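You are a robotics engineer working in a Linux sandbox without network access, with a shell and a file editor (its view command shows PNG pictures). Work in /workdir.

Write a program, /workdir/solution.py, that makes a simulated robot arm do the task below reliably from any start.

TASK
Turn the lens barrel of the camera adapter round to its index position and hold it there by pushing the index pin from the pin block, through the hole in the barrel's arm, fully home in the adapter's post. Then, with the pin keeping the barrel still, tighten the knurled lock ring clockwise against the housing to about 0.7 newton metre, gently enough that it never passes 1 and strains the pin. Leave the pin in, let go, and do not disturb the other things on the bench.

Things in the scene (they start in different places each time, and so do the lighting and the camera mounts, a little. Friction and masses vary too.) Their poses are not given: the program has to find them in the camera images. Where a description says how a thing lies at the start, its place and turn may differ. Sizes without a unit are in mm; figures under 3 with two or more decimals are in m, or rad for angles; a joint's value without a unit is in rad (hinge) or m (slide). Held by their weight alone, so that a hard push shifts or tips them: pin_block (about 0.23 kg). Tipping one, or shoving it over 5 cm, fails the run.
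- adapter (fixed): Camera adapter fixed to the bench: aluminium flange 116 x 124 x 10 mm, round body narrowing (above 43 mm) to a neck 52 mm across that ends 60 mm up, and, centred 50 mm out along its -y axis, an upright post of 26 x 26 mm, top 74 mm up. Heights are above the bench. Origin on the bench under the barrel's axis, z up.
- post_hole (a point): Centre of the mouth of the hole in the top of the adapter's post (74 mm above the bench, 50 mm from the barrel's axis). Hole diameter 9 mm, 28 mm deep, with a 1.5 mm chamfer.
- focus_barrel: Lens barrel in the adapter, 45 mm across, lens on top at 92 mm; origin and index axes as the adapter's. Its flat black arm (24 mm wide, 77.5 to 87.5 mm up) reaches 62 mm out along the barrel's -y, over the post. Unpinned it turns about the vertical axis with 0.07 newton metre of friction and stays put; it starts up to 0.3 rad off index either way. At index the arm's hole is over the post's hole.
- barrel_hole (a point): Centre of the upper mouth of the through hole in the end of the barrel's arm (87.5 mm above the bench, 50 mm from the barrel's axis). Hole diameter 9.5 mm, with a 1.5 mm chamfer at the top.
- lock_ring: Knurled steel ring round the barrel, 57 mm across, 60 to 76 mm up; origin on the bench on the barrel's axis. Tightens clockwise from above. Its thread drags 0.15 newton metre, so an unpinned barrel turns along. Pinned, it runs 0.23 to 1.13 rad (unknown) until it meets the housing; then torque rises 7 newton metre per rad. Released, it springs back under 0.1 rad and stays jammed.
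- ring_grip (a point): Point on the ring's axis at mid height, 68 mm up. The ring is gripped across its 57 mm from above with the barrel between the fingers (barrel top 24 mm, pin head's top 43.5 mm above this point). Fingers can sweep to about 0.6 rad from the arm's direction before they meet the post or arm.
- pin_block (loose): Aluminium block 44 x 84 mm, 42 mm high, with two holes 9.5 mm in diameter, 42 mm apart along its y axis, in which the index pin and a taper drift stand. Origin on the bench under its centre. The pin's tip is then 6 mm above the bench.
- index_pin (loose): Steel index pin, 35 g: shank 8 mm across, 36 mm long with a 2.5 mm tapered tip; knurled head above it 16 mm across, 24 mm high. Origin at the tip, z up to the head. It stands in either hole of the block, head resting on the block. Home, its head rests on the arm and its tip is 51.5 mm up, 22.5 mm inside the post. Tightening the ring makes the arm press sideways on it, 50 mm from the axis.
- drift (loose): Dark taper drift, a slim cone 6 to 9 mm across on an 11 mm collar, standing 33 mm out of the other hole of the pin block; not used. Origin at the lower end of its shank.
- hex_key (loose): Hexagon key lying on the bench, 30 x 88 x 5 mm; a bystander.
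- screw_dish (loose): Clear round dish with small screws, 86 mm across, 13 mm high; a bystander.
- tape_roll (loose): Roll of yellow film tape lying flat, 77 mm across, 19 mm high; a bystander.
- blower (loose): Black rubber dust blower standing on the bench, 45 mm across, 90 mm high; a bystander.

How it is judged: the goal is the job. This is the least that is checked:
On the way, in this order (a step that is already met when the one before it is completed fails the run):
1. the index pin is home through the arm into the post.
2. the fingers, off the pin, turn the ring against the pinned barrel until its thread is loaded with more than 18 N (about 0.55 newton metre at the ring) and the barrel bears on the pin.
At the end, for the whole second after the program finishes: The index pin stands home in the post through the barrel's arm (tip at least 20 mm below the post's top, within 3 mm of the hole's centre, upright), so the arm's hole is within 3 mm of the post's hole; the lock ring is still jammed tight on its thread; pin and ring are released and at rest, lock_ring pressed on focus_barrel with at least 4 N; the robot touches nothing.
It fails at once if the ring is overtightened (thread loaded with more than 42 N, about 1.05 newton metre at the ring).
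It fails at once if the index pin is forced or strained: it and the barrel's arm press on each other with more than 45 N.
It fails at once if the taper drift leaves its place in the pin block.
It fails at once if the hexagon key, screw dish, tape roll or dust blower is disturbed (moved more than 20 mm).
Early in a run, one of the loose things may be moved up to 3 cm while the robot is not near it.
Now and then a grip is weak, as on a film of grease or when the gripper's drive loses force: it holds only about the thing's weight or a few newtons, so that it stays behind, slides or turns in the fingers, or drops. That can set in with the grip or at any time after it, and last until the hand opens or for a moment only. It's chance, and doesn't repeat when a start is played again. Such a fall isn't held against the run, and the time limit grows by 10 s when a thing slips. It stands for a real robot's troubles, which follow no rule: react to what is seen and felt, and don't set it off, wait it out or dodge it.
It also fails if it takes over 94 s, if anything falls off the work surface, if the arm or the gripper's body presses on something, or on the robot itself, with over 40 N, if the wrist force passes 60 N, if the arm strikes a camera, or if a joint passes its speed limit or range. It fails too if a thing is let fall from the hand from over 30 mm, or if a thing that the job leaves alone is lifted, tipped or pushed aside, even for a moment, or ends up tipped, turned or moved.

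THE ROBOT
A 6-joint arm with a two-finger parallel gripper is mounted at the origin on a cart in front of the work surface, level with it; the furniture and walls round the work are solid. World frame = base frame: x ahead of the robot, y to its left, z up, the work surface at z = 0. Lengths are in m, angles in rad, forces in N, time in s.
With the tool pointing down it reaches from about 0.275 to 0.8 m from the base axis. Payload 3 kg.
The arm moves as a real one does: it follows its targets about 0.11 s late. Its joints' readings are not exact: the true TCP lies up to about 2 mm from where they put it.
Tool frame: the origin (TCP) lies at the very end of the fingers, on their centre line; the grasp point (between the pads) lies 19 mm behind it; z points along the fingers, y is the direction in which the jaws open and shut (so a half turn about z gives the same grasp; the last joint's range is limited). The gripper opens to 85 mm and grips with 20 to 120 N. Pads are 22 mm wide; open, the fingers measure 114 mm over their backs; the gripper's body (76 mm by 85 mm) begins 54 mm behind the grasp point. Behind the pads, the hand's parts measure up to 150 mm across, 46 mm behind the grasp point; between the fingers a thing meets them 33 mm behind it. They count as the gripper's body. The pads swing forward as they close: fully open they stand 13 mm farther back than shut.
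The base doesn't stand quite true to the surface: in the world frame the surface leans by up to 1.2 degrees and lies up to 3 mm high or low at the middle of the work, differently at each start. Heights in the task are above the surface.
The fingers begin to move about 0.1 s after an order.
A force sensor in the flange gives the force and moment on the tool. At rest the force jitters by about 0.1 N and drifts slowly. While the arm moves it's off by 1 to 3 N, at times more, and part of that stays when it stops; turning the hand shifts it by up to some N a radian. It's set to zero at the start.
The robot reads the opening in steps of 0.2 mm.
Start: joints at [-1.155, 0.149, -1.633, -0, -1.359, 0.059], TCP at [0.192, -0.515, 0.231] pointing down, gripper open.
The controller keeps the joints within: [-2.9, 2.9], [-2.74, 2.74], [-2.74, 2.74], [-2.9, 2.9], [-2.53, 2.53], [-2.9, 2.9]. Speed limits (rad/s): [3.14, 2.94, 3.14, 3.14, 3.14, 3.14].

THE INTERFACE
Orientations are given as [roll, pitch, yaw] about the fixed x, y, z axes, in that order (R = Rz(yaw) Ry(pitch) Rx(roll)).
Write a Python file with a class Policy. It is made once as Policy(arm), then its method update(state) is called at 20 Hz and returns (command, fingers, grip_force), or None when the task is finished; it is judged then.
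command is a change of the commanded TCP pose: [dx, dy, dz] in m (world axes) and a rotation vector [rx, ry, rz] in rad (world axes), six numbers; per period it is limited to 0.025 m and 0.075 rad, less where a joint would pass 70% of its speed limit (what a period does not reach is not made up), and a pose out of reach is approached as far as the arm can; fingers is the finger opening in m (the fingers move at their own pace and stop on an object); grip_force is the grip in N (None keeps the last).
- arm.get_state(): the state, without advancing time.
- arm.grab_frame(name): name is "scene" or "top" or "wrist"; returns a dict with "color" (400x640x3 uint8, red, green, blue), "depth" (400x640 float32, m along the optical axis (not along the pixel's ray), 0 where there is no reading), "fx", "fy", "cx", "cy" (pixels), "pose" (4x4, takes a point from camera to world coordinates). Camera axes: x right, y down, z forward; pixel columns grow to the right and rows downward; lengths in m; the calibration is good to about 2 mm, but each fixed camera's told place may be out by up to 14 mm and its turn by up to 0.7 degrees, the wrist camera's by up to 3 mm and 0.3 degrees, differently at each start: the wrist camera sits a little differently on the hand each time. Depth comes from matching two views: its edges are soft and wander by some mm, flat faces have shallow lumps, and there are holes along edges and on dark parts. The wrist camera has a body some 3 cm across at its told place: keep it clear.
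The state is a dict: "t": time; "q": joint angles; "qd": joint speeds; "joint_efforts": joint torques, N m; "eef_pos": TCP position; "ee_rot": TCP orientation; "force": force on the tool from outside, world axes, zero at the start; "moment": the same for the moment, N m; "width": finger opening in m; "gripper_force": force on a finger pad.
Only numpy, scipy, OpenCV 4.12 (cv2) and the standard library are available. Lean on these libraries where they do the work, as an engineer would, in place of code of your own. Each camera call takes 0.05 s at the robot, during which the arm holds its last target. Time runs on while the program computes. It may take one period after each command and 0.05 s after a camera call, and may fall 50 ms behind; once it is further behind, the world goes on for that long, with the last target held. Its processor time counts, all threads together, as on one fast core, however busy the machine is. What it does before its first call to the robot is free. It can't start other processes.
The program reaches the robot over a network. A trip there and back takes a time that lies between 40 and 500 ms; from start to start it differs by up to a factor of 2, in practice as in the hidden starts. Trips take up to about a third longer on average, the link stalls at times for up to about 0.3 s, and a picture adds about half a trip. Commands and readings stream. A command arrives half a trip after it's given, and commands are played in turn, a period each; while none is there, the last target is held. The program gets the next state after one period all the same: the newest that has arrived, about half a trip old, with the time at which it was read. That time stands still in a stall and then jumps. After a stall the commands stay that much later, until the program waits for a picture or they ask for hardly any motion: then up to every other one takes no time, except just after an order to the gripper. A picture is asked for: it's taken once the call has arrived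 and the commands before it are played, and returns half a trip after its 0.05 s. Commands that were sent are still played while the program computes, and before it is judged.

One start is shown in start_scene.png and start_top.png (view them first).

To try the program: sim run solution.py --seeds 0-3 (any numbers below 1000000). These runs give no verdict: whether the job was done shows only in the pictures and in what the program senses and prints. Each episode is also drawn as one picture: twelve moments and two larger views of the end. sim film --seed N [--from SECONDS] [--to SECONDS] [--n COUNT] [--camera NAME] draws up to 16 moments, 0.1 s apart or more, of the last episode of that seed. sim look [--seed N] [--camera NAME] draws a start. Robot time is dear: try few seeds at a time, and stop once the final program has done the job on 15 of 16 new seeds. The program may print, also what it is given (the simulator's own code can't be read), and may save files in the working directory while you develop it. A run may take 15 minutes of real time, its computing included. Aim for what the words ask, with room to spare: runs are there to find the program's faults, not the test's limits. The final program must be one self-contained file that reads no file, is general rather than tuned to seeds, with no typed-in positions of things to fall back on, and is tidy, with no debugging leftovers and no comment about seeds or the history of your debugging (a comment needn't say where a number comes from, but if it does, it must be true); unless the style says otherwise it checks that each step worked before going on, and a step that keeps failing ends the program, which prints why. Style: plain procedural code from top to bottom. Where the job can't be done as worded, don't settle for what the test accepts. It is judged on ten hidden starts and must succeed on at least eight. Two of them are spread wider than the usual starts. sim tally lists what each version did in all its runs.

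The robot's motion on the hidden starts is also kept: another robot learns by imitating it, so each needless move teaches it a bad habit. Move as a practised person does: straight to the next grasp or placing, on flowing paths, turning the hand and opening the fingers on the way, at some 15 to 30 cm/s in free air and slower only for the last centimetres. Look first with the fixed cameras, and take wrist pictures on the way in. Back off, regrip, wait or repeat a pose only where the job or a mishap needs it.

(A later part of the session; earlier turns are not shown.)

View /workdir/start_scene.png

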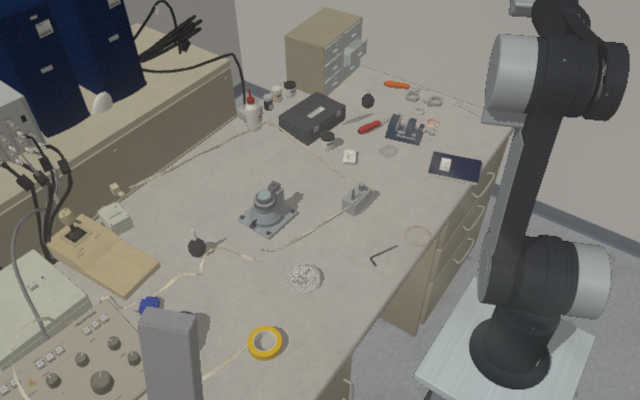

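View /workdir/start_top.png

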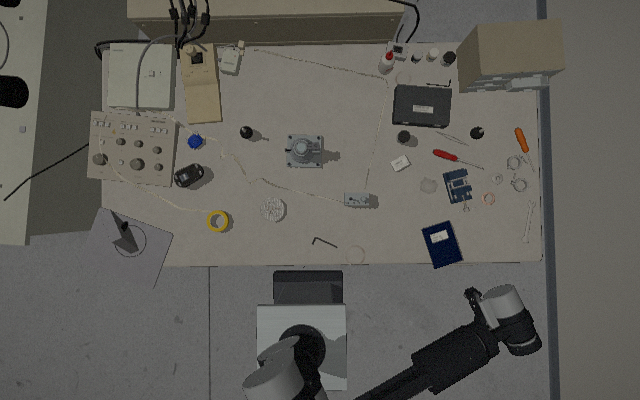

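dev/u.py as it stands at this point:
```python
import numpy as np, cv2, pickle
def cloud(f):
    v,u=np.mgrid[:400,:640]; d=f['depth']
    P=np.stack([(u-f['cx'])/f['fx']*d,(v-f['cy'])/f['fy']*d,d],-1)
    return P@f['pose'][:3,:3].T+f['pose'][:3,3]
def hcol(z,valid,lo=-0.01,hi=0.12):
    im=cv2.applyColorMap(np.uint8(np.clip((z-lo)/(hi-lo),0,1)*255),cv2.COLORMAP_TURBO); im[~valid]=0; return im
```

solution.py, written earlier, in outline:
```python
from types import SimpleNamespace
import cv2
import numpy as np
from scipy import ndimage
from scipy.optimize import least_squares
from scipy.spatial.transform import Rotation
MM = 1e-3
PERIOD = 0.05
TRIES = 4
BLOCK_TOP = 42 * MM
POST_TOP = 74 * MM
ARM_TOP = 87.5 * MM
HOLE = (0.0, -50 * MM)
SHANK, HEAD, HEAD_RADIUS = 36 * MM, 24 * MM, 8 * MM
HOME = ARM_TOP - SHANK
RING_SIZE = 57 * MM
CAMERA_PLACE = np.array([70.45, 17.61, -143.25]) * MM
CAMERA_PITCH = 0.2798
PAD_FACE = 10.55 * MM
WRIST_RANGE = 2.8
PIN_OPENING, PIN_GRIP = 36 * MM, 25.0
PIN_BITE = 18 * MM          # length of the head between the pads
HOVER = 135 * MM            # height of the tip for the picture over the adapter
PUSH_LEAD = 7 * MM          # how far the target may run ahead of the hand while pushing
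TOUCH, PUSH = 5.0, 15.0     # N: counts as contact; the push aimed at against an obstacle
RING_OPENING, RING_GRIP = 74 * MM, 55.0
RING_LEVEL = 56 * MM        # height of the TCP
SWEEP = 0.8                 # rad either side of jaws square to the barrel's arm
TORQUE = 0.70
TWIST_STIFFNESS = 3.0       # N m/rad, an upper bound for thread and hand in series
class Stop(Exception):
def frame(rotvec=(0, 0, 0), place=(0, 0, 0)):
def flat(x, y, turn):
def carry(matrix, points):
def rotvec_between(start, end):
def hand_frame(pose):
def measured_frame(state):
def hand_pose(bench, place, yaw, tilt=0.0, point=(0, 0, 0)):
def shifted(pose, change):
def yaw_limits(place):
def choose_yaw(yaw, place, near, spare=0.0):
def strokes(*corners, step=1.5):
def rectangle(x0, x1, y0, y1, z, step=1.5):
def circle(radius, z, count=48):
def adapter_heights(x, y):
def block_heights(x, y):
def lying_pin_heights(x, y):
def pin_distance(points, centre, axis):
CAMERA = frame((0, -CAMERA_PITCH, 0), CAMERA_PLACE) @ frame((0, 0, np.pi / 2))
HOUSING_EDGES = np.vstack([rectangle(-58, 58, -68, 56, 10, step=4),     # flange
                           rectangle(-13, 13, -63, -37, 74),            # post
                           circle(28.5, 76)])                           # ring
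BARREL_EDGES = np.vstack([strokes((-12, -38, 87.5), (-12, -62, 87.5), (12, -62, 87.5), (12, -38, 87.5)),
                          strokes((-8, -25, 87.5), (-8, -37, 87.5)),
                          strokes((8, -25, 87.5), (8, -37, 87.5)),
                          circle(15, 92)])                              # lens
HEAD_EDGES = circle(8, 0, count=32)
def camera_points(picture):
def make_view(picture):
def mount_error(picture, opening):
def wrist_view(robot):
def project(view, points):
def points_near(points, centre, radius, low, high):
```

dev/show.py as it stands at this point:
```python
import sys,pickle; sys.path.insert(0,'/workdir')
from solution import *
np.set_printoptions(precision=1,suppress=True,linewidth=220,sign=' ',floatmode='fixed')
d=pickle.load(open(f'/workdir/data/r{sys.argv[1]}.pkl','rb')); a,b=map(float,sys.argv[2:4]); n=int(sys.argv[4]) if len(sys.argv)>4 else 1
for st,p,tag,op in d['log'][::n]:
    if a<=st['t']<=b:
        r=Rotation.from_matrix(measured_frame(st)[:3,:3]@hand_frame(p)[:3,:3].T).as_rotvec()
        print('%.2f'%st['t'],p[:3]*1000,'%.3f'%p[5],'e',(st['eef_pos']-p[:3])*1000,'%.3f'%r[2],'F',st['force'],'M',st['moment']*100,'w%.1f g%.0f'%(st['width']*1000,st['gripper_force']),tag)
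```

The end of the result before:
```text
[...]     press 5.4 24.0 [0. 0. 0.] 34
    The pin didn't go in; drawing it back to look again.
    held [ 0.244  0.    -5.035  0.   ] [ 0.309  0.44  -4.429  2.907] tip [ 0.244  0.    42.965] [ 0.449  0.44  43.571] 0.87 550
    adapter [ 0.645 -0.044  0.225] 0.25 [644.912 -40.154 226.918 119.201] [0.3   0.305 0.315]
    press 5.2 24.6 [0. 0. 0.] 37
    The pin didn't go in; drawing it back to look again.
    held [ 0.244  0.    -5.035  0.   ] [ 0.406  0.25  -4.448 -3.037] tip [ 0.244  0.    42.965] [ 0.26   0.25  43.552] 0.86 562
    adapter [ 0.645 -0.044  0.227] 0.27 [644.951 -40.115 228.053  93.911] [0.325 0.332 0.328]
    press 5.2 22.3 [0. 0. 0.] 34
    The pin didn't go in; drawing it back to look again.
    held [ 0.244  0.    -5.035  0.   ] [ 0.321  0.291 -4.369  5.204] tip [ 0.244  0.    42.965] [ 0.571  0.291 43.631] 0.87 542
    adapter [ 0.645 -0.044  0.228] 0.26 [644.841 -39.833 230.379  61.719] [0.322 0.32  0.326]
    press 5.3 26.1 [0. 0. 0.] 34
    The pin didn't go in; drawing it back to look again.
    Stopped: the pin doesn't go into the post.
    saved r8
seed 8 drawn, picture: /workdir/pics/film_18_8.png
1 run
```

```bash
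cd /workdir; python3 dev/show.py 8 17 27 2 | cut -c1-190; cat > dev/all.py <<'E'
import sys,pickle,cv2,numpy as np
d=pickle.load(open(f'/workdir/data/r{sys.argv[1]}.pkl','rb')); P=[f for f in d['pics'] if f['name']=='wrist'][:9]
ims=[cv2.putText(np.uint8(255*(f['color'][...,::-1]/255.)**0.7).copy(),'%.1f'%f['st']['t'],(5,25),0,0.8,(0,0,255),2) for f in P]
while len(ims)%3: ims.append(ims[0]*0)
cv2.imwrite(f'/workdir/pics/all{sys.argv[1]}.png',np.vstack([np.hstack(ims[i:i+3]) for i in range(0,len(ims),3)]))
E
python3 dev/all.py 7; python3 dev/all.py 8
```

View /workdir/pics/all8.png

View /workdir/pics/all7.png

```text
17.06 [646.9 -42.4 130.7] -0.581 e [  9.8 -29.3  -6.3] -0.419 F [ 1.6  0.7  1.3] M [-0.1  0.2 -2.1] w74.0 g0 leave_pin/glide
17.17 [646.4 -40.0 131.4] -0.545 e [  8.0 -22.3  -4.4] -0.316 F [ 1.3 -0.1  0.8] M [ 1.0 -0.8 -1.3] w74.0 g0 leave_pin/glide
17.26 [646.5 -40.2 131.5] -0.549 e [  6.2 -14.6  -2.3] -0.201 F [ 1.9  0.7 -0.5] M [-1.0  0.3 -3.2] w74.0 g0 grasp_standing_pin/glide
17.83 [647.2 -42.9 132.3] -0.592 e [-0.1  2.0 -0.1] 0.048 F [ 2.7 -0.4 -0.7] M [ 0.1 -1.0 -3.8] w74.0 g0 grasp_standing_pin/glide
17.94 [648.7 -47.9 133.7] -0.674 e [-1.9  7.1 -1.6] 0.130 F [ 3.2 -0.4 -0.4] M [ 0.1 -1.6 -4.4] w74.0 g0 grasp_standing_pin/glide
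18.01 [650.8 -54.7 135.7] -0.786 e [-4.0 14.0 -3.5] 0.242 F [ 3.1 -0.3 -0.2] M [-1.2 -0.7 -3.2] w74.0 g0 grasp_standing_pin/glide
18.13 [653.1 -62.6 138.0] -0.914 e [-6.7 22.4 -5.9] 0.354 F [ 3.1 -0.4 -0.3] M [-0.2 -0.7 -5.3] w64.7 g0 grasp_standing_pin/glide
18.21 [655.5 -70.7 140.3] -1.046 e [-9.7 30.4 -8.2] 0.452 F [ 3.4 -0.3 -0.8] M [-0.7 -2.0 -5.5] w53.8 g0 grasp_standing_pin/glide
18.31 [657.7 -78.1 142.4] -1.167 e [-12.2  35.9  -9.3] 0.498 F [ 2.5 -0.1 -0.8] M [ 1.5 -0.3 -3.9] w38.5 g0 grasp_standing_pin/glide
18.43 [659.4 -84.0 143.7] -1.264 e [-10.8  34.9  -5.3] 0.468 F [ 1.3 -0.5  0.5] M [ 2.3 -1.0 -2.0] w36.1 g0 grasp_standing_pin/glide
18.53 [660.5 -87.7 141.1] -1.325 e [-8.9 30.4  0.5] 0.392 F [ 0.5  0.1  0.1] M [-0.4 -1.5 -2.7] w36.1 g0 grasp_standing_pin/glide
18.64 [660.8 -88.9 134.8] -1.345 e [-6.7 23.2  9.0] 0.275 F [ 1.2  0.7 -0.8] M [-2.1 -0.8 -1.3] w36.1 g0 grasp_standing_pin/glide
18.73 [660.7 -88.9 127.0] -1.345 e [-4.8 17.4 18.4] 0.180 F [ 0.3  0.5  0.2] M [-0.5 -1.5  0.2] w36.1 g0 grasp_standing_pin/glide
18.84 [660.7 -89.0 120.2] -1.345 e [-2.6 11.1 25.6] 0.079 F [-0.2  1.4  0.4] M [-1.4 -2.2  2.3] w36.1 g0 grasp_standing_pin/glide
18.94 [660.6 -89.0 116.2] -1.345 e [-3.1  8.2 26.4] 0.031 F [-0.1  1.1 -0.3] M [-1.9  0.8 -0.4] w36.1 g0 grasp_standing_pin/glide
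19.03 [660.6 -89.0 115.6] -1.345 e [-1.3  6.4 22.1] 0.014 F [-0.5 -0.3  0.2] M [ 0.0  0.9 -0.3] w36.1 g0 grasp_standing_pin/glide
19.13 [660.6 -89.0 115.6] -1.345 e [  1.9   4.2  15.4] 0.007 F [-0.4  0.4  0.8] M [-0.2 -2.0  1.4] w36.1 g0 grasp_standing_pin/close/hold
19.23 [660.6 -89.0 115.6] -1.345 e [ 1.4  2.6  7.5] 0.003 F [ 0.1  2.0 -1.0] M [-1.0 -0.7  2.0] w36.1 g0 grasp_standing_pin/close/hold
19.33 [660.6 -89.0 115.6] -1.345 e [ 0.3  1.6  2.2] 0.001 F [ 0.3  1.1 -0.3] M [ 0.4 -0.2  0.6] w36.1 g0 grasp_standing_pin/close/hold
19.42 [660.6 -89.0 115.6] -1.345 e [ 0.1  1.1  0.9] 0.000 F [-0.3  0.9  0.4] M [ 1.0 -1.3  1.0] w36.1 g0 grasp_standing_pin/close/hold
19.53 [660.6 -89.0 115.6] -1.345 e [ 0.3  0.7  0.9] -0.001 F [-0.5  0.8  0.5] M [-2.0 12.6  0.6] w20.3 g0 grasp_standing_pin/close/hold
19.63 [660.6 -89.0 118.5] -1.345 e [ 0.2  0.0 -1.9] -0.000 F [-0.5  1.9  2.1] M [ 3.4 -2.9  1.3] w15.4 g23 insert_pin/glide
19.72 [660.7 -88.9 126.5] -1.345 e [ 0.1 -0.0 -9.9] -0.000 F [-0.4  1.9  1.8] M [ 5.3 -3.5  1.5] w15.4 g23 insert_pin/glide
19.83 [660.8 -88.9 137.1] -1.345 e [  0.0  -0.0 -20.6] -0.000 F [-0.6  2.1  1.8] M [ 5.1 -1.5  3.0] w15.4 g23 insert_pin/glide
19.94 [660.9 -88.9 147.3] -1.345 e [ -0.1  -0.0 -30.7] -0.000 F [-0.6  2.1  1.7] M [ 5.0 -3.0  2.4] w15.4 g23 insert_pin/glide
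20.03 [660.1 -88.0 156.6] -1.345 e [  0.6  -1.0 -40.0] -0.000 F [-0.1  2.3  1.8] M [  9.0 -17.5   2.3] w15.3 g23 insert_pin/glide
20.12 [657.4 -85.1 166.3] -1.345 e [  0.3  -4.0 -47.5] 0.000 F [ 0.2  1.5 -2.1] M [  3.8 -23.6   0.2] w14.9 g24 insert_pin/glide
20.22 [654.4 -81.9 175.1] -1.345 e [  2.9  -7.1 -45.9] 0.000 F [-0.1  1.5 -1.3] M [-0.3  0.4  0.5] w14.9 g25 insert_pin/glide
20.33 [653.0 -80.5 179.0] -1.345 e [  6.7  -8.8 -33.2] -0.000 F [-0.2 -0.1 -0.3] M [-1.1 -1.9  1.7] w14.9 g25 insert_pin/glide
20.44 [653.0 -80.7 178.1] -1.345 e [  5.9  -8.5 -20.0] -0.003 F [-1.1  1.5 -1.1] M [-1.2 -1.9  1.7] w14.9 g25 insert_pin/glide
20.99 [653.0 -82.1 171.3] -1.345 e [  1.4   0.6  10.4] -0.001 F [-0.6  0.6 -0.1] M [ 0.1 -0.3  0.8] w14.9 g25 insert_pin/glide
21.12 [652.9 -84.5 160.0] -1.345 e [  1.5   3.3  21.6] -0.000 F [-0.7  0.4 -0.4] M [ 0.8  0.2  0.6] w14.9 g25 insert_pin/glide
21.19 [652.9 -86.9 148.2] -1.345 e [  1.5   5.8  33.5] 0.000 F [-0.1  0.3  0.2] M [ 0.7 -2.8  1.2] w14.9 g25 insert_pin/glide
21.31 [652.8 -88.7 139.9] -1.345 e [-0.4  7.7 39.5] 0.000 F [-0.7  0.9  0.0] M [ 0.0  3.0  1.6] w14.9 g25 insert_pin/glide
21.39 [652.8 -89.1 137.7] -1.345 e [-0.0  8.1 36.5] 0.001 F [-0.4  0.9  0.1] M [ 0.1 -0.8  0.3] w14.9 g25 insert_pin/glide
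21.52 [652.8 -89.1 137.7] -1.345 e [  0.7   7.6  22.0] 0.006 F [-0.6  0.3 -1.1] M [ 0.2 -0.2  0.1] w14.9 g25 insert_pin/press/hold
21.61 [652.8 -89.1 137.7] -1.345 e [  0.1   5.2  11.0] 0.005 F [-0.9  0.7 -1.0] M [ 0.2  0.6  1.3] w14.9 g25 insert_pin/press/hold
21.72 [652.8 -89.1 136.2] -1.345 e [-0.2  1.9  4.0] 0.003 F [-0.8  0.9 -0.2] M [ 1.4 -1.7  1.6] w14.9 g25 insert_pin/press
21.82 [652.7 -89.1 133.2] -1.345 e [-0.2  0.2  4.9] 0.002 F [ 0.0  1.1 -0.1] M [-0.3 -0.0  1.1] w14.9 g25 insert_pin/press
21.92 [652.7 -89.1 131.2] -1.345 e [-0.1 -0.4  7.0] 0.001 F [-0.7  0.3  0.2] M [ 1.3 -1.9  2.3] w14.9 g25 insert_pin/press
22.01 [652.7 -89.1 131.2] -1.345 e [ 0.0 -0.7  7.0] 0.001 F [-0.2  0.5  0.1] M [ 1.1 -1.2  2.0] w14.9 g25 insert_pin/press
22.12 [652.7 -89.1 130.2] -1.345 e [ 0.7 -0.7  7.0] 0.000 F [-1.4  0.0  0.7] M [ 1.3 -2.6  2.1] w14.9 g25 insert_pin/press
22.23 [652.7 -89.1 127.7] -1.345 e [ 0.4 -0.3  6.1] 0.000 F [-1.1  0.9 -0.2] M [ 2.3 -0.6  2.0] w14.9 g25 insert_pin/press
22.31 [652.7 -89.1 124.8] -1.345 e [-0.0 -0.3  7.0] 0.000 F [-0.1  1.1 -0.7] M [-0.1  0.3  2.0] w14.9 g25 insert_pin/press
22.43 [652.7 -89.1 124.4] -1.345 e [ 0.0 -0.3  7.0] 0.000 F [-0.2  1.4 -0.6] M [-0.9  0.1  0.3] w14.9 g25 insert_pin/press
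22.52 [652.7 -89.1 126.0] -1.345 e [ 0.6 -0.4  4.7] 0.000 F [ 0.1  1.3  6.3] M [-6.9  0.5  0.9] w14.9 g26 insert_pin/press
22.62 [652.7 -89.1 131.3] -1.345 e [ 1.3 -0.5 -1.3] 0.000 F [-0.7 -0.5 19.6] M [-23.0  29.2   1.5] w14.9 g29 insert_pin/press
22.70 [652.7 -89.1 133.4] -1.345 e [ 1.9 -0.6 -3.8] 0.000 F [-1.7 -0.5 24.5] M [-34.8  52.0   2.8] w14.9 g31 insert_pin/press
22.82 [652.8 -89.1 133.7] -1.345 e [ 2.3 -0.6 -4.2] 0.000 F [-1.6 -0.9 25.4] M [-33.7  43.6   3.4] w14.9 g31 insert_pin/press
22.91 [652.8 -89.1 133.8] -1.345 e [ 2.3 -0.6 -4.3] 0.000 F [-1.8 -0.7 25.6] M [-34.1  43.0   2.1] w14.9 g31 insert_pin/press
23.02 [652.8 -89.1 134.2] -1.345 e [ 1.5 -0.6 -4.7] 0.000 F [  0.5   0.4  26.5] M [-24.3  -7.9   3.6] w14.9 g30 insert_pin/press
23.12 [652.8 -89.1 134.6] -1.345 e [ 0.6 -0.5 -5.0] 0.000 F [  1.3   0.9  27.2] M [-23.1 -13.5   2.0] w14.9 g29 insert_pin/press
23.20 [652.8 -89.1 134.4] -1.345 e [ 0.4 -0.4 -4.8] 0.000 F [  1.6   0.7  26.7] M [-22.9 -13.8   0.7] w14.9 g29 insert_pin/press
23.29 [652.8 -89.1 134.3] -1.345 e [ 0.3 -0.4 -4.8] 0.000 F [  1.7   0.7  26.6] M [-22.3 -16.0   2.0] w14.9 g29 insert_pin/press
23.41 [652.7 -89.1 130.4] -1.345 e [ 0.2 -0.4 -0.7] 0.000 F [  1.2   0.6  22.1] M [-19.0 -16.7   3.4] w14.9 g28 insert_pin/glide
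23.52 [652.8 -89.1 136.1] -1.345 e [ 0.1 -0.4 -6.3] 0.000 F [  1.7   0.3  22.4] M [-18.1 -17.0   2.0] w14.9 g28 insert_pin/glide
23.61 [652.9 -89.1 145.7] -1.345 e [  0.0  -0.4 -16.0] 0.000 F [  1.4   0.4  22.5] M [-19.5 -17.5   2.1] w14.9 g28 insert_pin/glide
23.72 [653.0 -89.1 156.5] -1.345 e [ -0.1  -0.4 -26.8] 0.000 F [  1.3   0.6  22.4] M [-19.9 -17.0   1.6] w14.9 g28 insert_pin/glide
23.82 [653.1 -89.0 165.3] -1.345 e [ -0.2  -0.5 -35.6] 0.000 F [  1.5   0.5  22.5] M [-17.9 -17.0   2.4] w14.9 g28 insert_pin/glide
23.93 [652.9 -87.2 171.7] -1.345 e [ -1.4  -2.1 -40.9] 0.000 F [ 0.2  0.4 -0.9] M [-0.4 -0.7 -0.1] w14.9 g25 insert_pin/glide
24.01 [652.5 -82.9 177.2] -1.345 e [ -3.4  -6.2 -41.5] 0.000 F [-0.6 -0.2 -1.9] M [-0.8  1.4  0.3] w14.9 g25 insert_pin/glide
24.11 [652.3 -81.2 179.2] -1.345 e [ -1.9  -8.0 -29.9] 0.000 F [-0.5  0.3 -0.6] M [-0.2 -1.5  1.1] w14.9 g25 insert_pin/glide
24.71 [652.3 -81.9 175.7] -1.345 e [-0.2 -0.5  3.8] -0.002 F [-0.0  0.2 -0.6] M [ 1.4 -1.2  1.6] w14.9 g25 insert_pin/glide
24.81 [652.3 -83.8 166.3] -1.345 e [-0.2  2.1 13.2] -0.001 F [-0.4  0.6 -0.4] M [ 0.2 -1.0  1.7] w14.9 g25 insert_pin/glide
24.90 [652.3 -86.3 154.2] -1.345 e [-0.2  4.9 25.3] -0.000 F [ 0.2  0.3 -0.4] M [ 0.1 -0.7 -0.8] w14.9 g25 insert_pin/glide
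25.01 [652.3 -88.4 143.6] -1.345 e [-0.2  7.1 35.9] -0.000 F [ 0.0  0.5 -0.4] M [-0.4 -0.0 -0.0] w14.9 g25 insert_pin/glide
25.11 [652.3 -89.6 138.0] -1.345 e [  1.7   8.1  41.3] -0.000 F [-0.1  0.4  0.4] M [ 0.2  1.0  1.4] w14.9 g25 insert_pin/glide
25.20 [652.3 -89.6 137.7] -1.345 e [  4.3   8.0  34.5] 0.002 F [-0.3  0.7  0.7] M [-0.9 -2.2  1.0] w14.9 g25 insert_pin/press/hold
25.31 [652.3 -89.6 137.7] -1.345 e [  2.4   7.0  17.8] 0.005 F [ 0.3  1.2 -0.2] M [ 2.2  0.2 -0.6] w14.9 g25 insert_pin/press/hold
25.41 [652.3 -89.6 137.7] -1.345 e [ 0.7  4.2  5.6] 0.004 F [-0.6  0.8 -1.5] M [-1.3  0.8  2.4] w14.9 g25 insert_pin/press/hold
25.50 [652.3 -89.6 137.7] -1.345 e [ 0.2  2.2  1.2] 0.002 F [ 0.2  2.0 -0.7] M [ 0.2 -0.1  1.8] w14.9 g25 insert_pin/press/hold
25.60 [652.3 -89.6 134.7] -1.345 e [ 0.3  1.1  3.8] 0.001 F [-0.2  0.9 -0.5] M [ 1.2 -0.6  0.6] w14.9 g25 insert_pin/press
25.72 [652.3 -89.6 131.7] -1.345 e [ 0.5  0.5  6.8] -0.000 F [-0.1  0.7 -0.3] M [ 0.1  0.0  1.5] w14.9 g25 insert_pin/press
25.81 [652.2 -89.6 131.6] -1.345 e [ 0.5  0.2  7.0] -0.000 F [-0.5  1.1 -0.1] M [ 1.1 -0.5  1.0] w14.9 g25 insert_pin/press
25.90 [652.2 -89.6 131.2] -1.345 e [ 0.6  0.1  7.0] -0.000 F [-0.3  1.3 -0.4] M [ 0.0 -1.2  0.9] w14.9 g25 insert_pin/press
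26.00 [652.2 -89.6 128.9] -1.345 e [ 0.5  0.1  7.0] -0.000 F [-0.7  0.7  0.5] M [ 2.0 -2.1  1.7] w14.9 g25 insert_pin/press
26.06 [652.2 -89.6 126.9] -1.345 e [ 0.3  0.1  7.0] -0.000 F [-0.5  0.5  0.3] M [ 1.3 -0.4  1.2] w14.9 g25 insert_pin/press
26.06 [652.2 -89.6 126.9] -1.345 e [ 0.3  0.1  7.0] -0.000 F [-0.5  0.5  0.3] M [ 1.3 -0.4  1.2] w14.9 g25 insert_pin/press
26.32 [652.2 -89.6 124.5] -1.345 e [ 0.4  0.1  7.0] -0.000 F [ 0.6  1.2 -0.2] M [-0.5 -1.4  0.5] w14.9 g25 insert_pin/press
26.40 [652.2 -89.6 124.2] -1.345 e [ 0.5  0.1  7.0] -0.000 F [ 0.7  1.3  0.3] M [ 0.4 -1.5 -0.3] w14.9 g25 insert_pin/press
26.50 [652.2 -89.6 128.2] -1.345 e [ 0.9  0.0  2.1] -0.000 F [  0.8   1.1  12.7] M [-12.8   6.1  -0.2] w14.9 g27 insert_pin/press
26.58 [652.2 -89.6 128.9] -1.345 e [ 1.3 -0.5  1.1] 0.000 F [-0.4  0.5 14.7] M [-15.7  18.2   1.4] w14.9 g28 insert_pin/press
26.70 [652.3 -89.6 132.5] -1.345 e [ 1.9 -0.7 -3.1] 0.000 F [-1.5 -0.2 23.7] M [-29.5  36.3   3.1] w14.9 g30 insert_pin/press
26.81 [652.3 -89.6 132.1] -1.345 e [ 2.1 -0.8 -2.7] 0.000 F [-1.6  0.3 22.9] M [-29.3  36.8   3.1] w14.9 g31 insert_pin/press
26.89 [652.3 -89.6 132.0] -1.345 e [ 2.1 -0.8 -2.6] 0.000 F [-1.3  0.2 22.7] M [-30.0  36.3   4.1] w14.9 g31 insert_pin/press
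```

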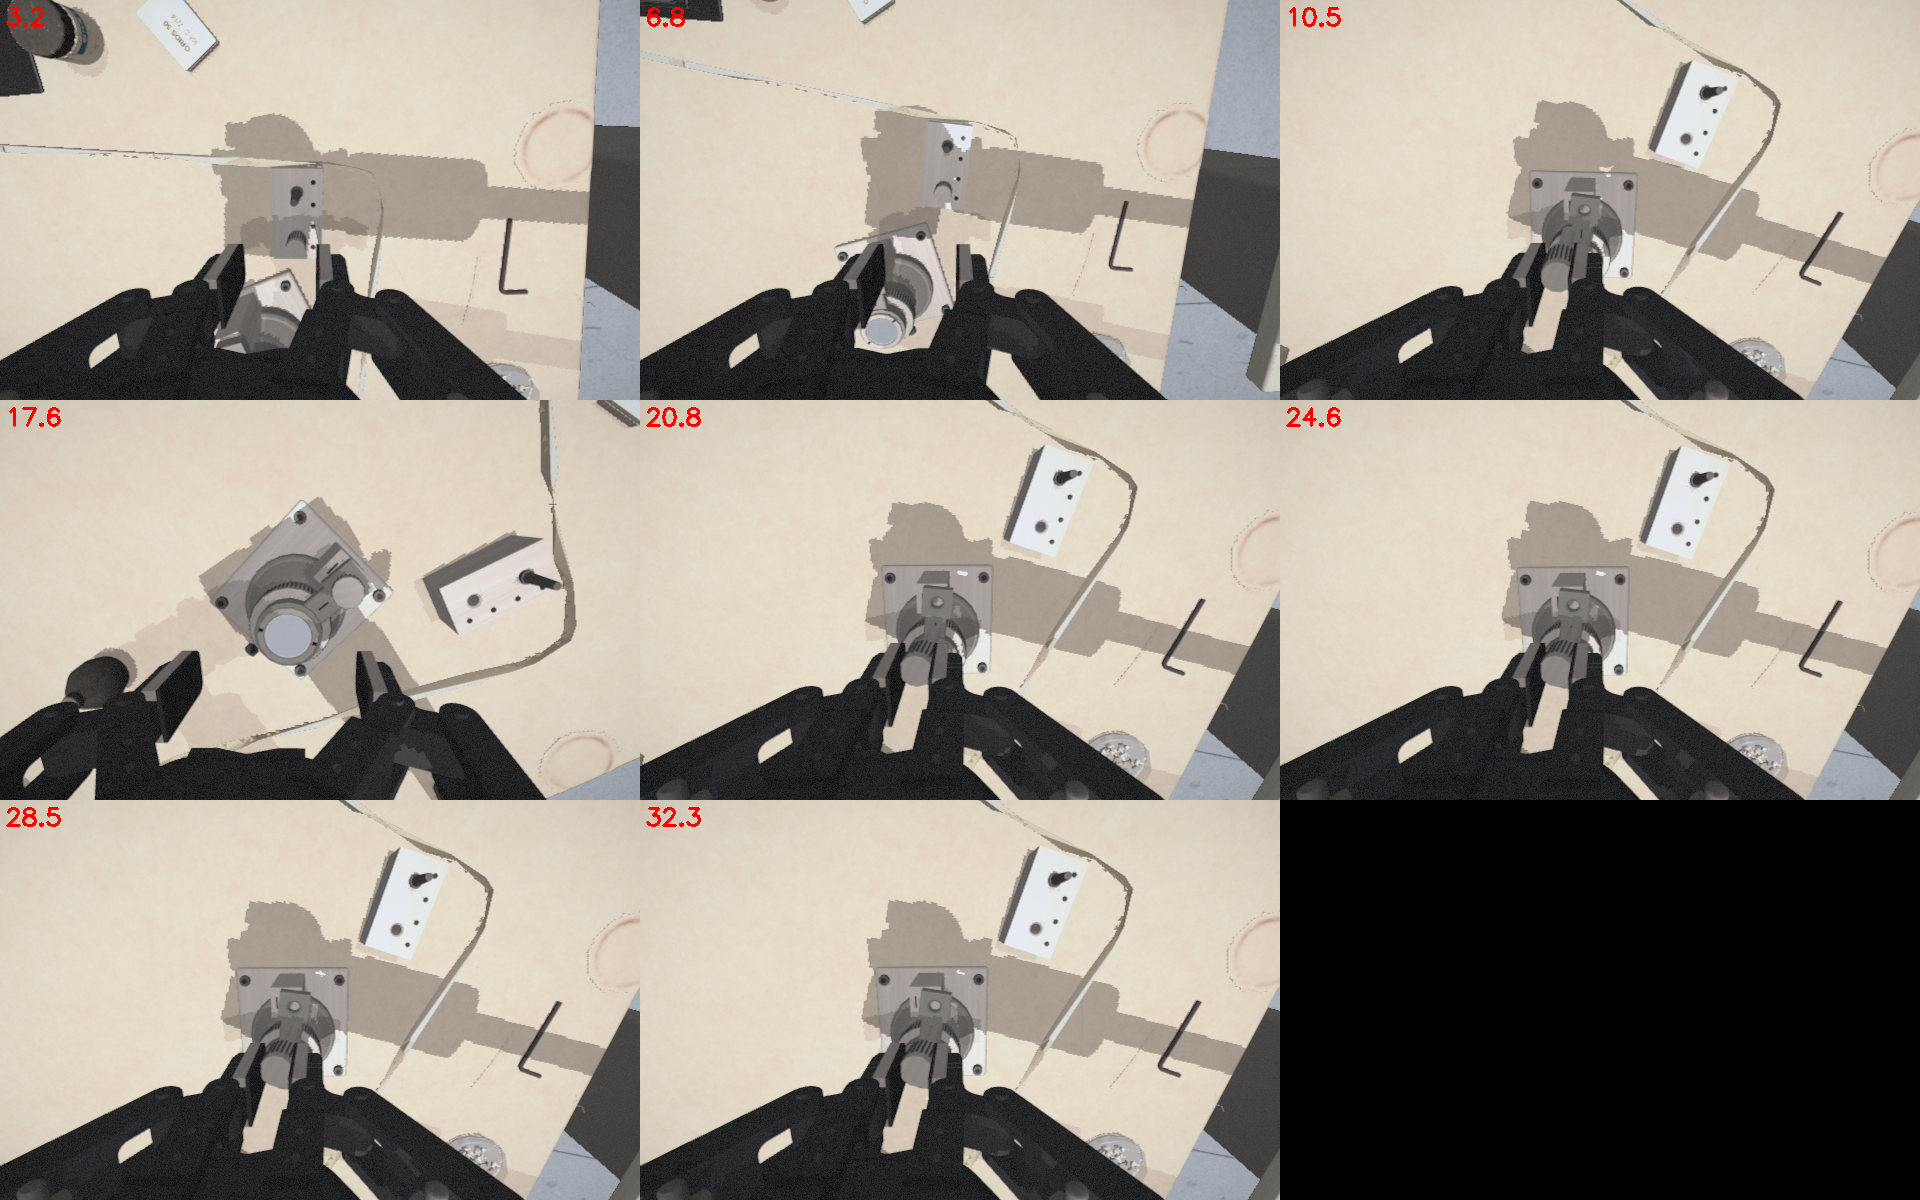

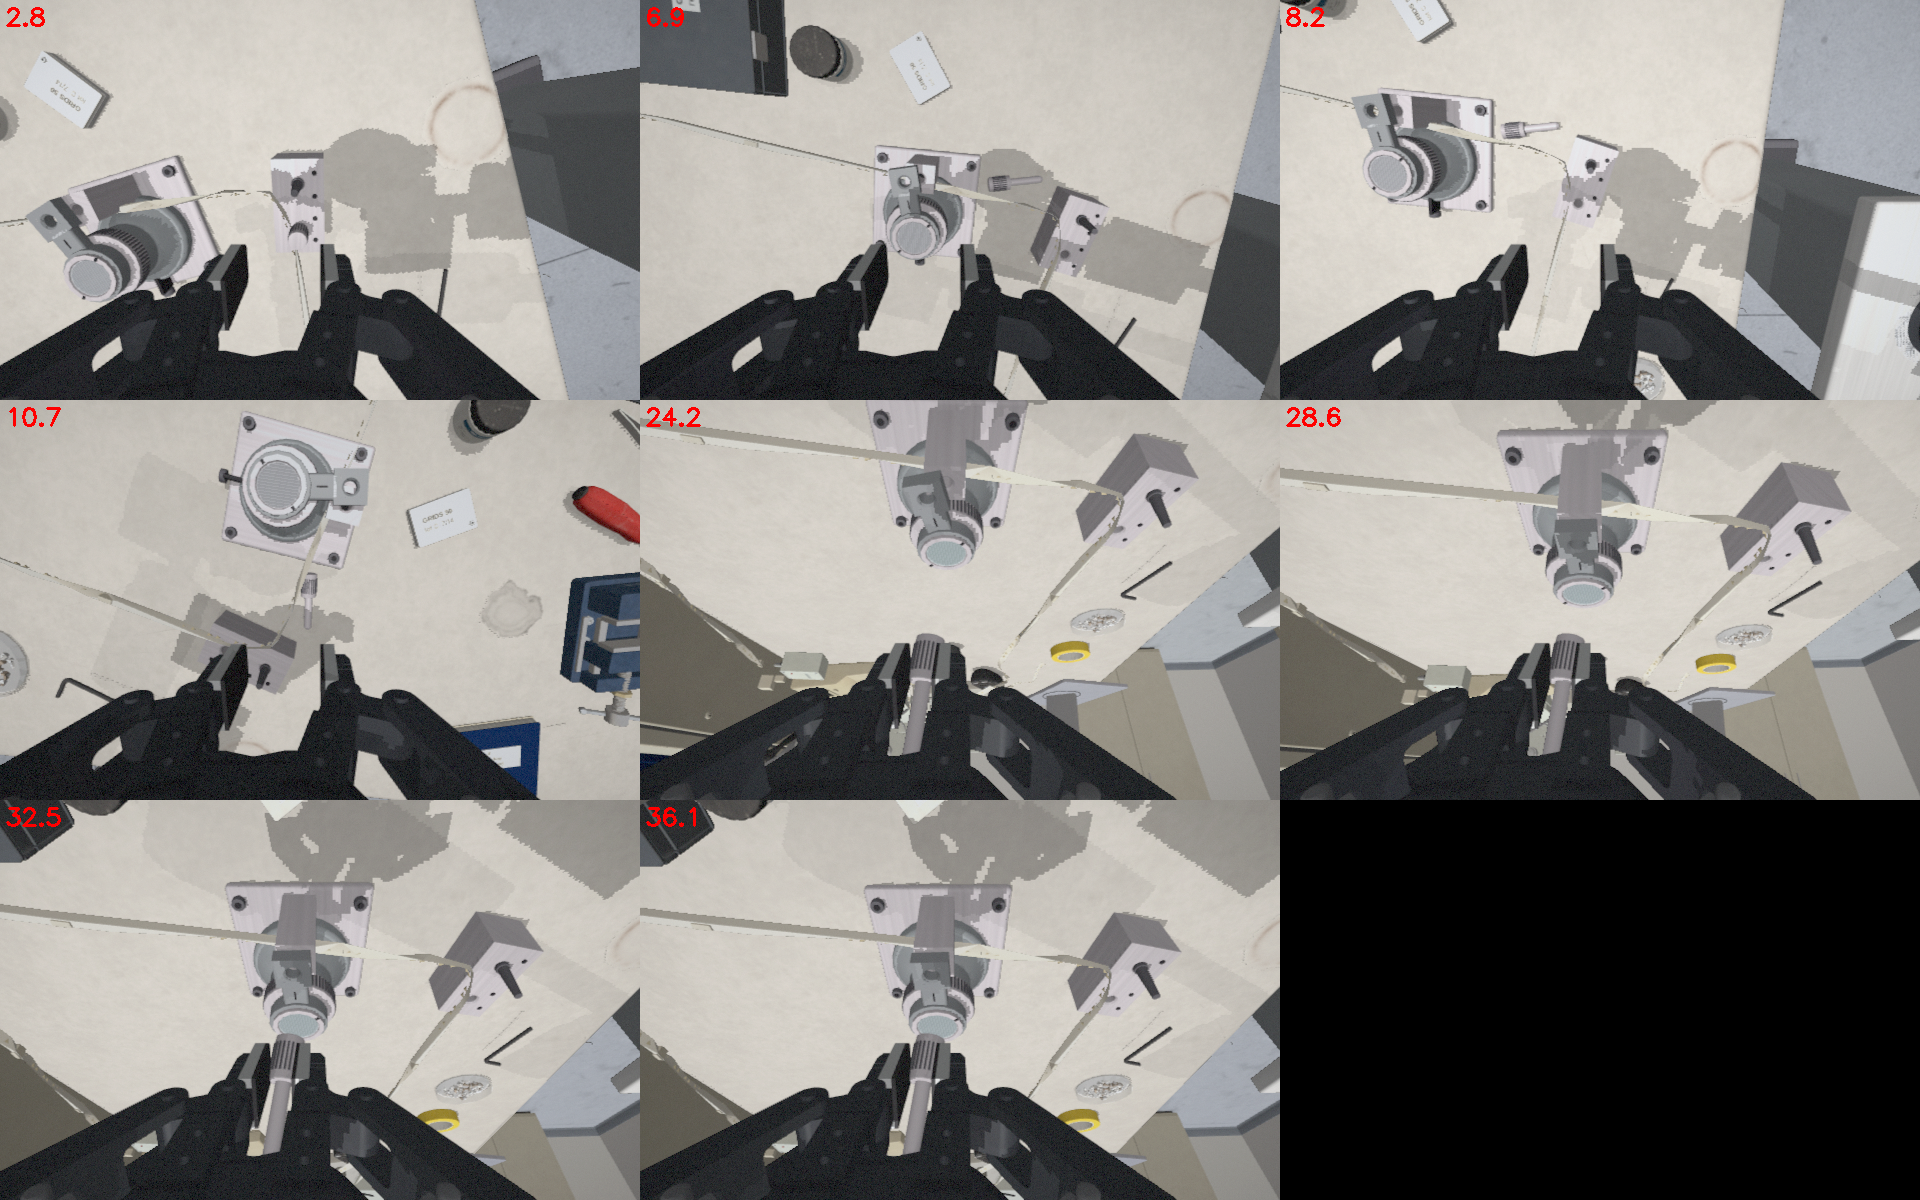

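```bash
cd /workdir; cat > dev/t8.py <<'E'
import sys,pickle,time; sys.path.insert(0,'/workdir'); sys.path.insert(0,'/workdir/dev')
from solution import *
from u import hcol
np.set_printoptions(precision=2,suppress=True,linewidth=220)
class A:
    def __init__(s,f): s.f=f; s.i=-1
    def grab_frame(s,n): s.i+=1; return s.f[s.i]
    def get_state(s): return s.f[s.i]['st']
ims=[]
for k,idx in ((0,[2]),(1,[2]),(2,[2]),(3,[2]),(4,[2]),(5,[2]),(6,[3]),(8,[3,5,6,7,8])):
    d=pickle.load(open(f'/workdir/data/r{k}.pkl','rb')); r=SimpleNamespace(arm=A(d['pics']),mount_error=None)
    r.arm.i=0; wrist_view(r)
    for i in idx:
        r.arm.i=i-1; view=wrist_view(r)
        points = carry(view.to_tool, view.points[view.points[:, 2] > 0.097])
        points = points[(abs(points[:,0])<.06)&(points[:,2]>-.04)&(points[:,2]<.07)&((abs(points[:,1])<.0055)|((points[:,2]>.006)&(abs(points[:,1])<.015)))]
        ax=lambda x:np.array([np.sin(x[3])*np.cos(x[4]),np.sin(x[4]),np.cos(x[3])*np.cos(x[4])])
        f=least_squares(lambda x:pin_distance(points,x[:3],ax(x))/MM,[0,0,-.005,0,0],x_scale=[MM,MM,MM,.03,.03],loss='cauchy',f_scale=.7); x=f.x
        print(k,i,r.mount_error*1000,x*1000,(x[:3]+.048*ax(x))*1000,r.state['width'],(points[:,2]>.008).sum())
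        if (k,i) in((8,3),(8,5),(8,8),(6,3)):
            fr=d['pics'][i]; c=lambda im:cv2.resize(im[170:300,235:345],None,fx=4.5,fy=4.5,interpolation=cv2.INTER_CUBIC)
            ims.append(np.vstack([c(np.uint8(255*(fr['color'][...,::-1]/255.)**0.7)),c(hcol(fr['depth'],fr['depth']>0,0.12,0.26))]))
cv2.imwrite('/workdir/pics/z.png',np.hstack(ims))
E
python3 dev/t8.py
```

View /workdir/pics/z.png

```text
0 2 [-1.69  0.77  0.  ] [ -1.35   0.3   -5.78  -4.63 -11.77] [-1.57 -0.26 42.22] 0.014508 314
1 2 [-0.87 -2.04  0.  ] [ -0.12  -0.17  -4.79 -18.13  11.22] [-0.99  0.37 43.2 ] 0.014508 295
2 2 [1.25 0.08 0.  ] [-0.78  0.1  -4.62 -2.46 10.62] [-0.89  0.61 43.38] 0.014693999999999999 284
3 2 [2.65 0.77 0.  ] [-1.26  0.17 -5.17 10.79  5.61] [-0.74  0.44 42.83] 0.014693999999999999 317
4 2 [0.72 0.25 0.  ] [ -1.55   0.02  -5.   -18.98  -4.32] [-2.46 -0.19 42.99] 0.014508 313
5 2 [-1.99  0.24  0.  ] [ -1.06   0.51  -5.73  -4.49 -11.31] [-1.28 -0.03 42.27] 0.014693999999999999 323
6 3 [ 0.26 -0.94  0.  ] [ -0.78  -0.08  -5.25 -10.71   4.37] [-1.3   0.13 42.75] 0.014693999999999999 259
8 3 [ 0.03 -0.91  0.  ] [ -2.22  -0.05  -4.77 -11.92   0.48] [-2.79 -0.02 43.22] 0.014508 290
8 5 [ 0.03 -0.91  0.  ] [  0.11   0.44  -4.45 -47.84 107.46] [-2.17  5.59 43.22] 0.014879999999999999 288
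8 6 [ 0.03 -0.91  0.  ] [  0.13   0.74  -4.44 -51.2   99.08] [-2.31  5.49 43.26] 0.014879999999999999 302
8 7 [ 0.03 -0.91  0.  ] [  0.26   0.38  -4.42 -52.14  98.87] [-2.23  5.12 43.28] 0.014879999999999999 284
8 8 [ 0.03 -0.91  0.  ] [  0.1    0.6   -4.41 -46.76  98.44] [-2.13  5.31 43.3 ] 0.014879999999999999 290
```

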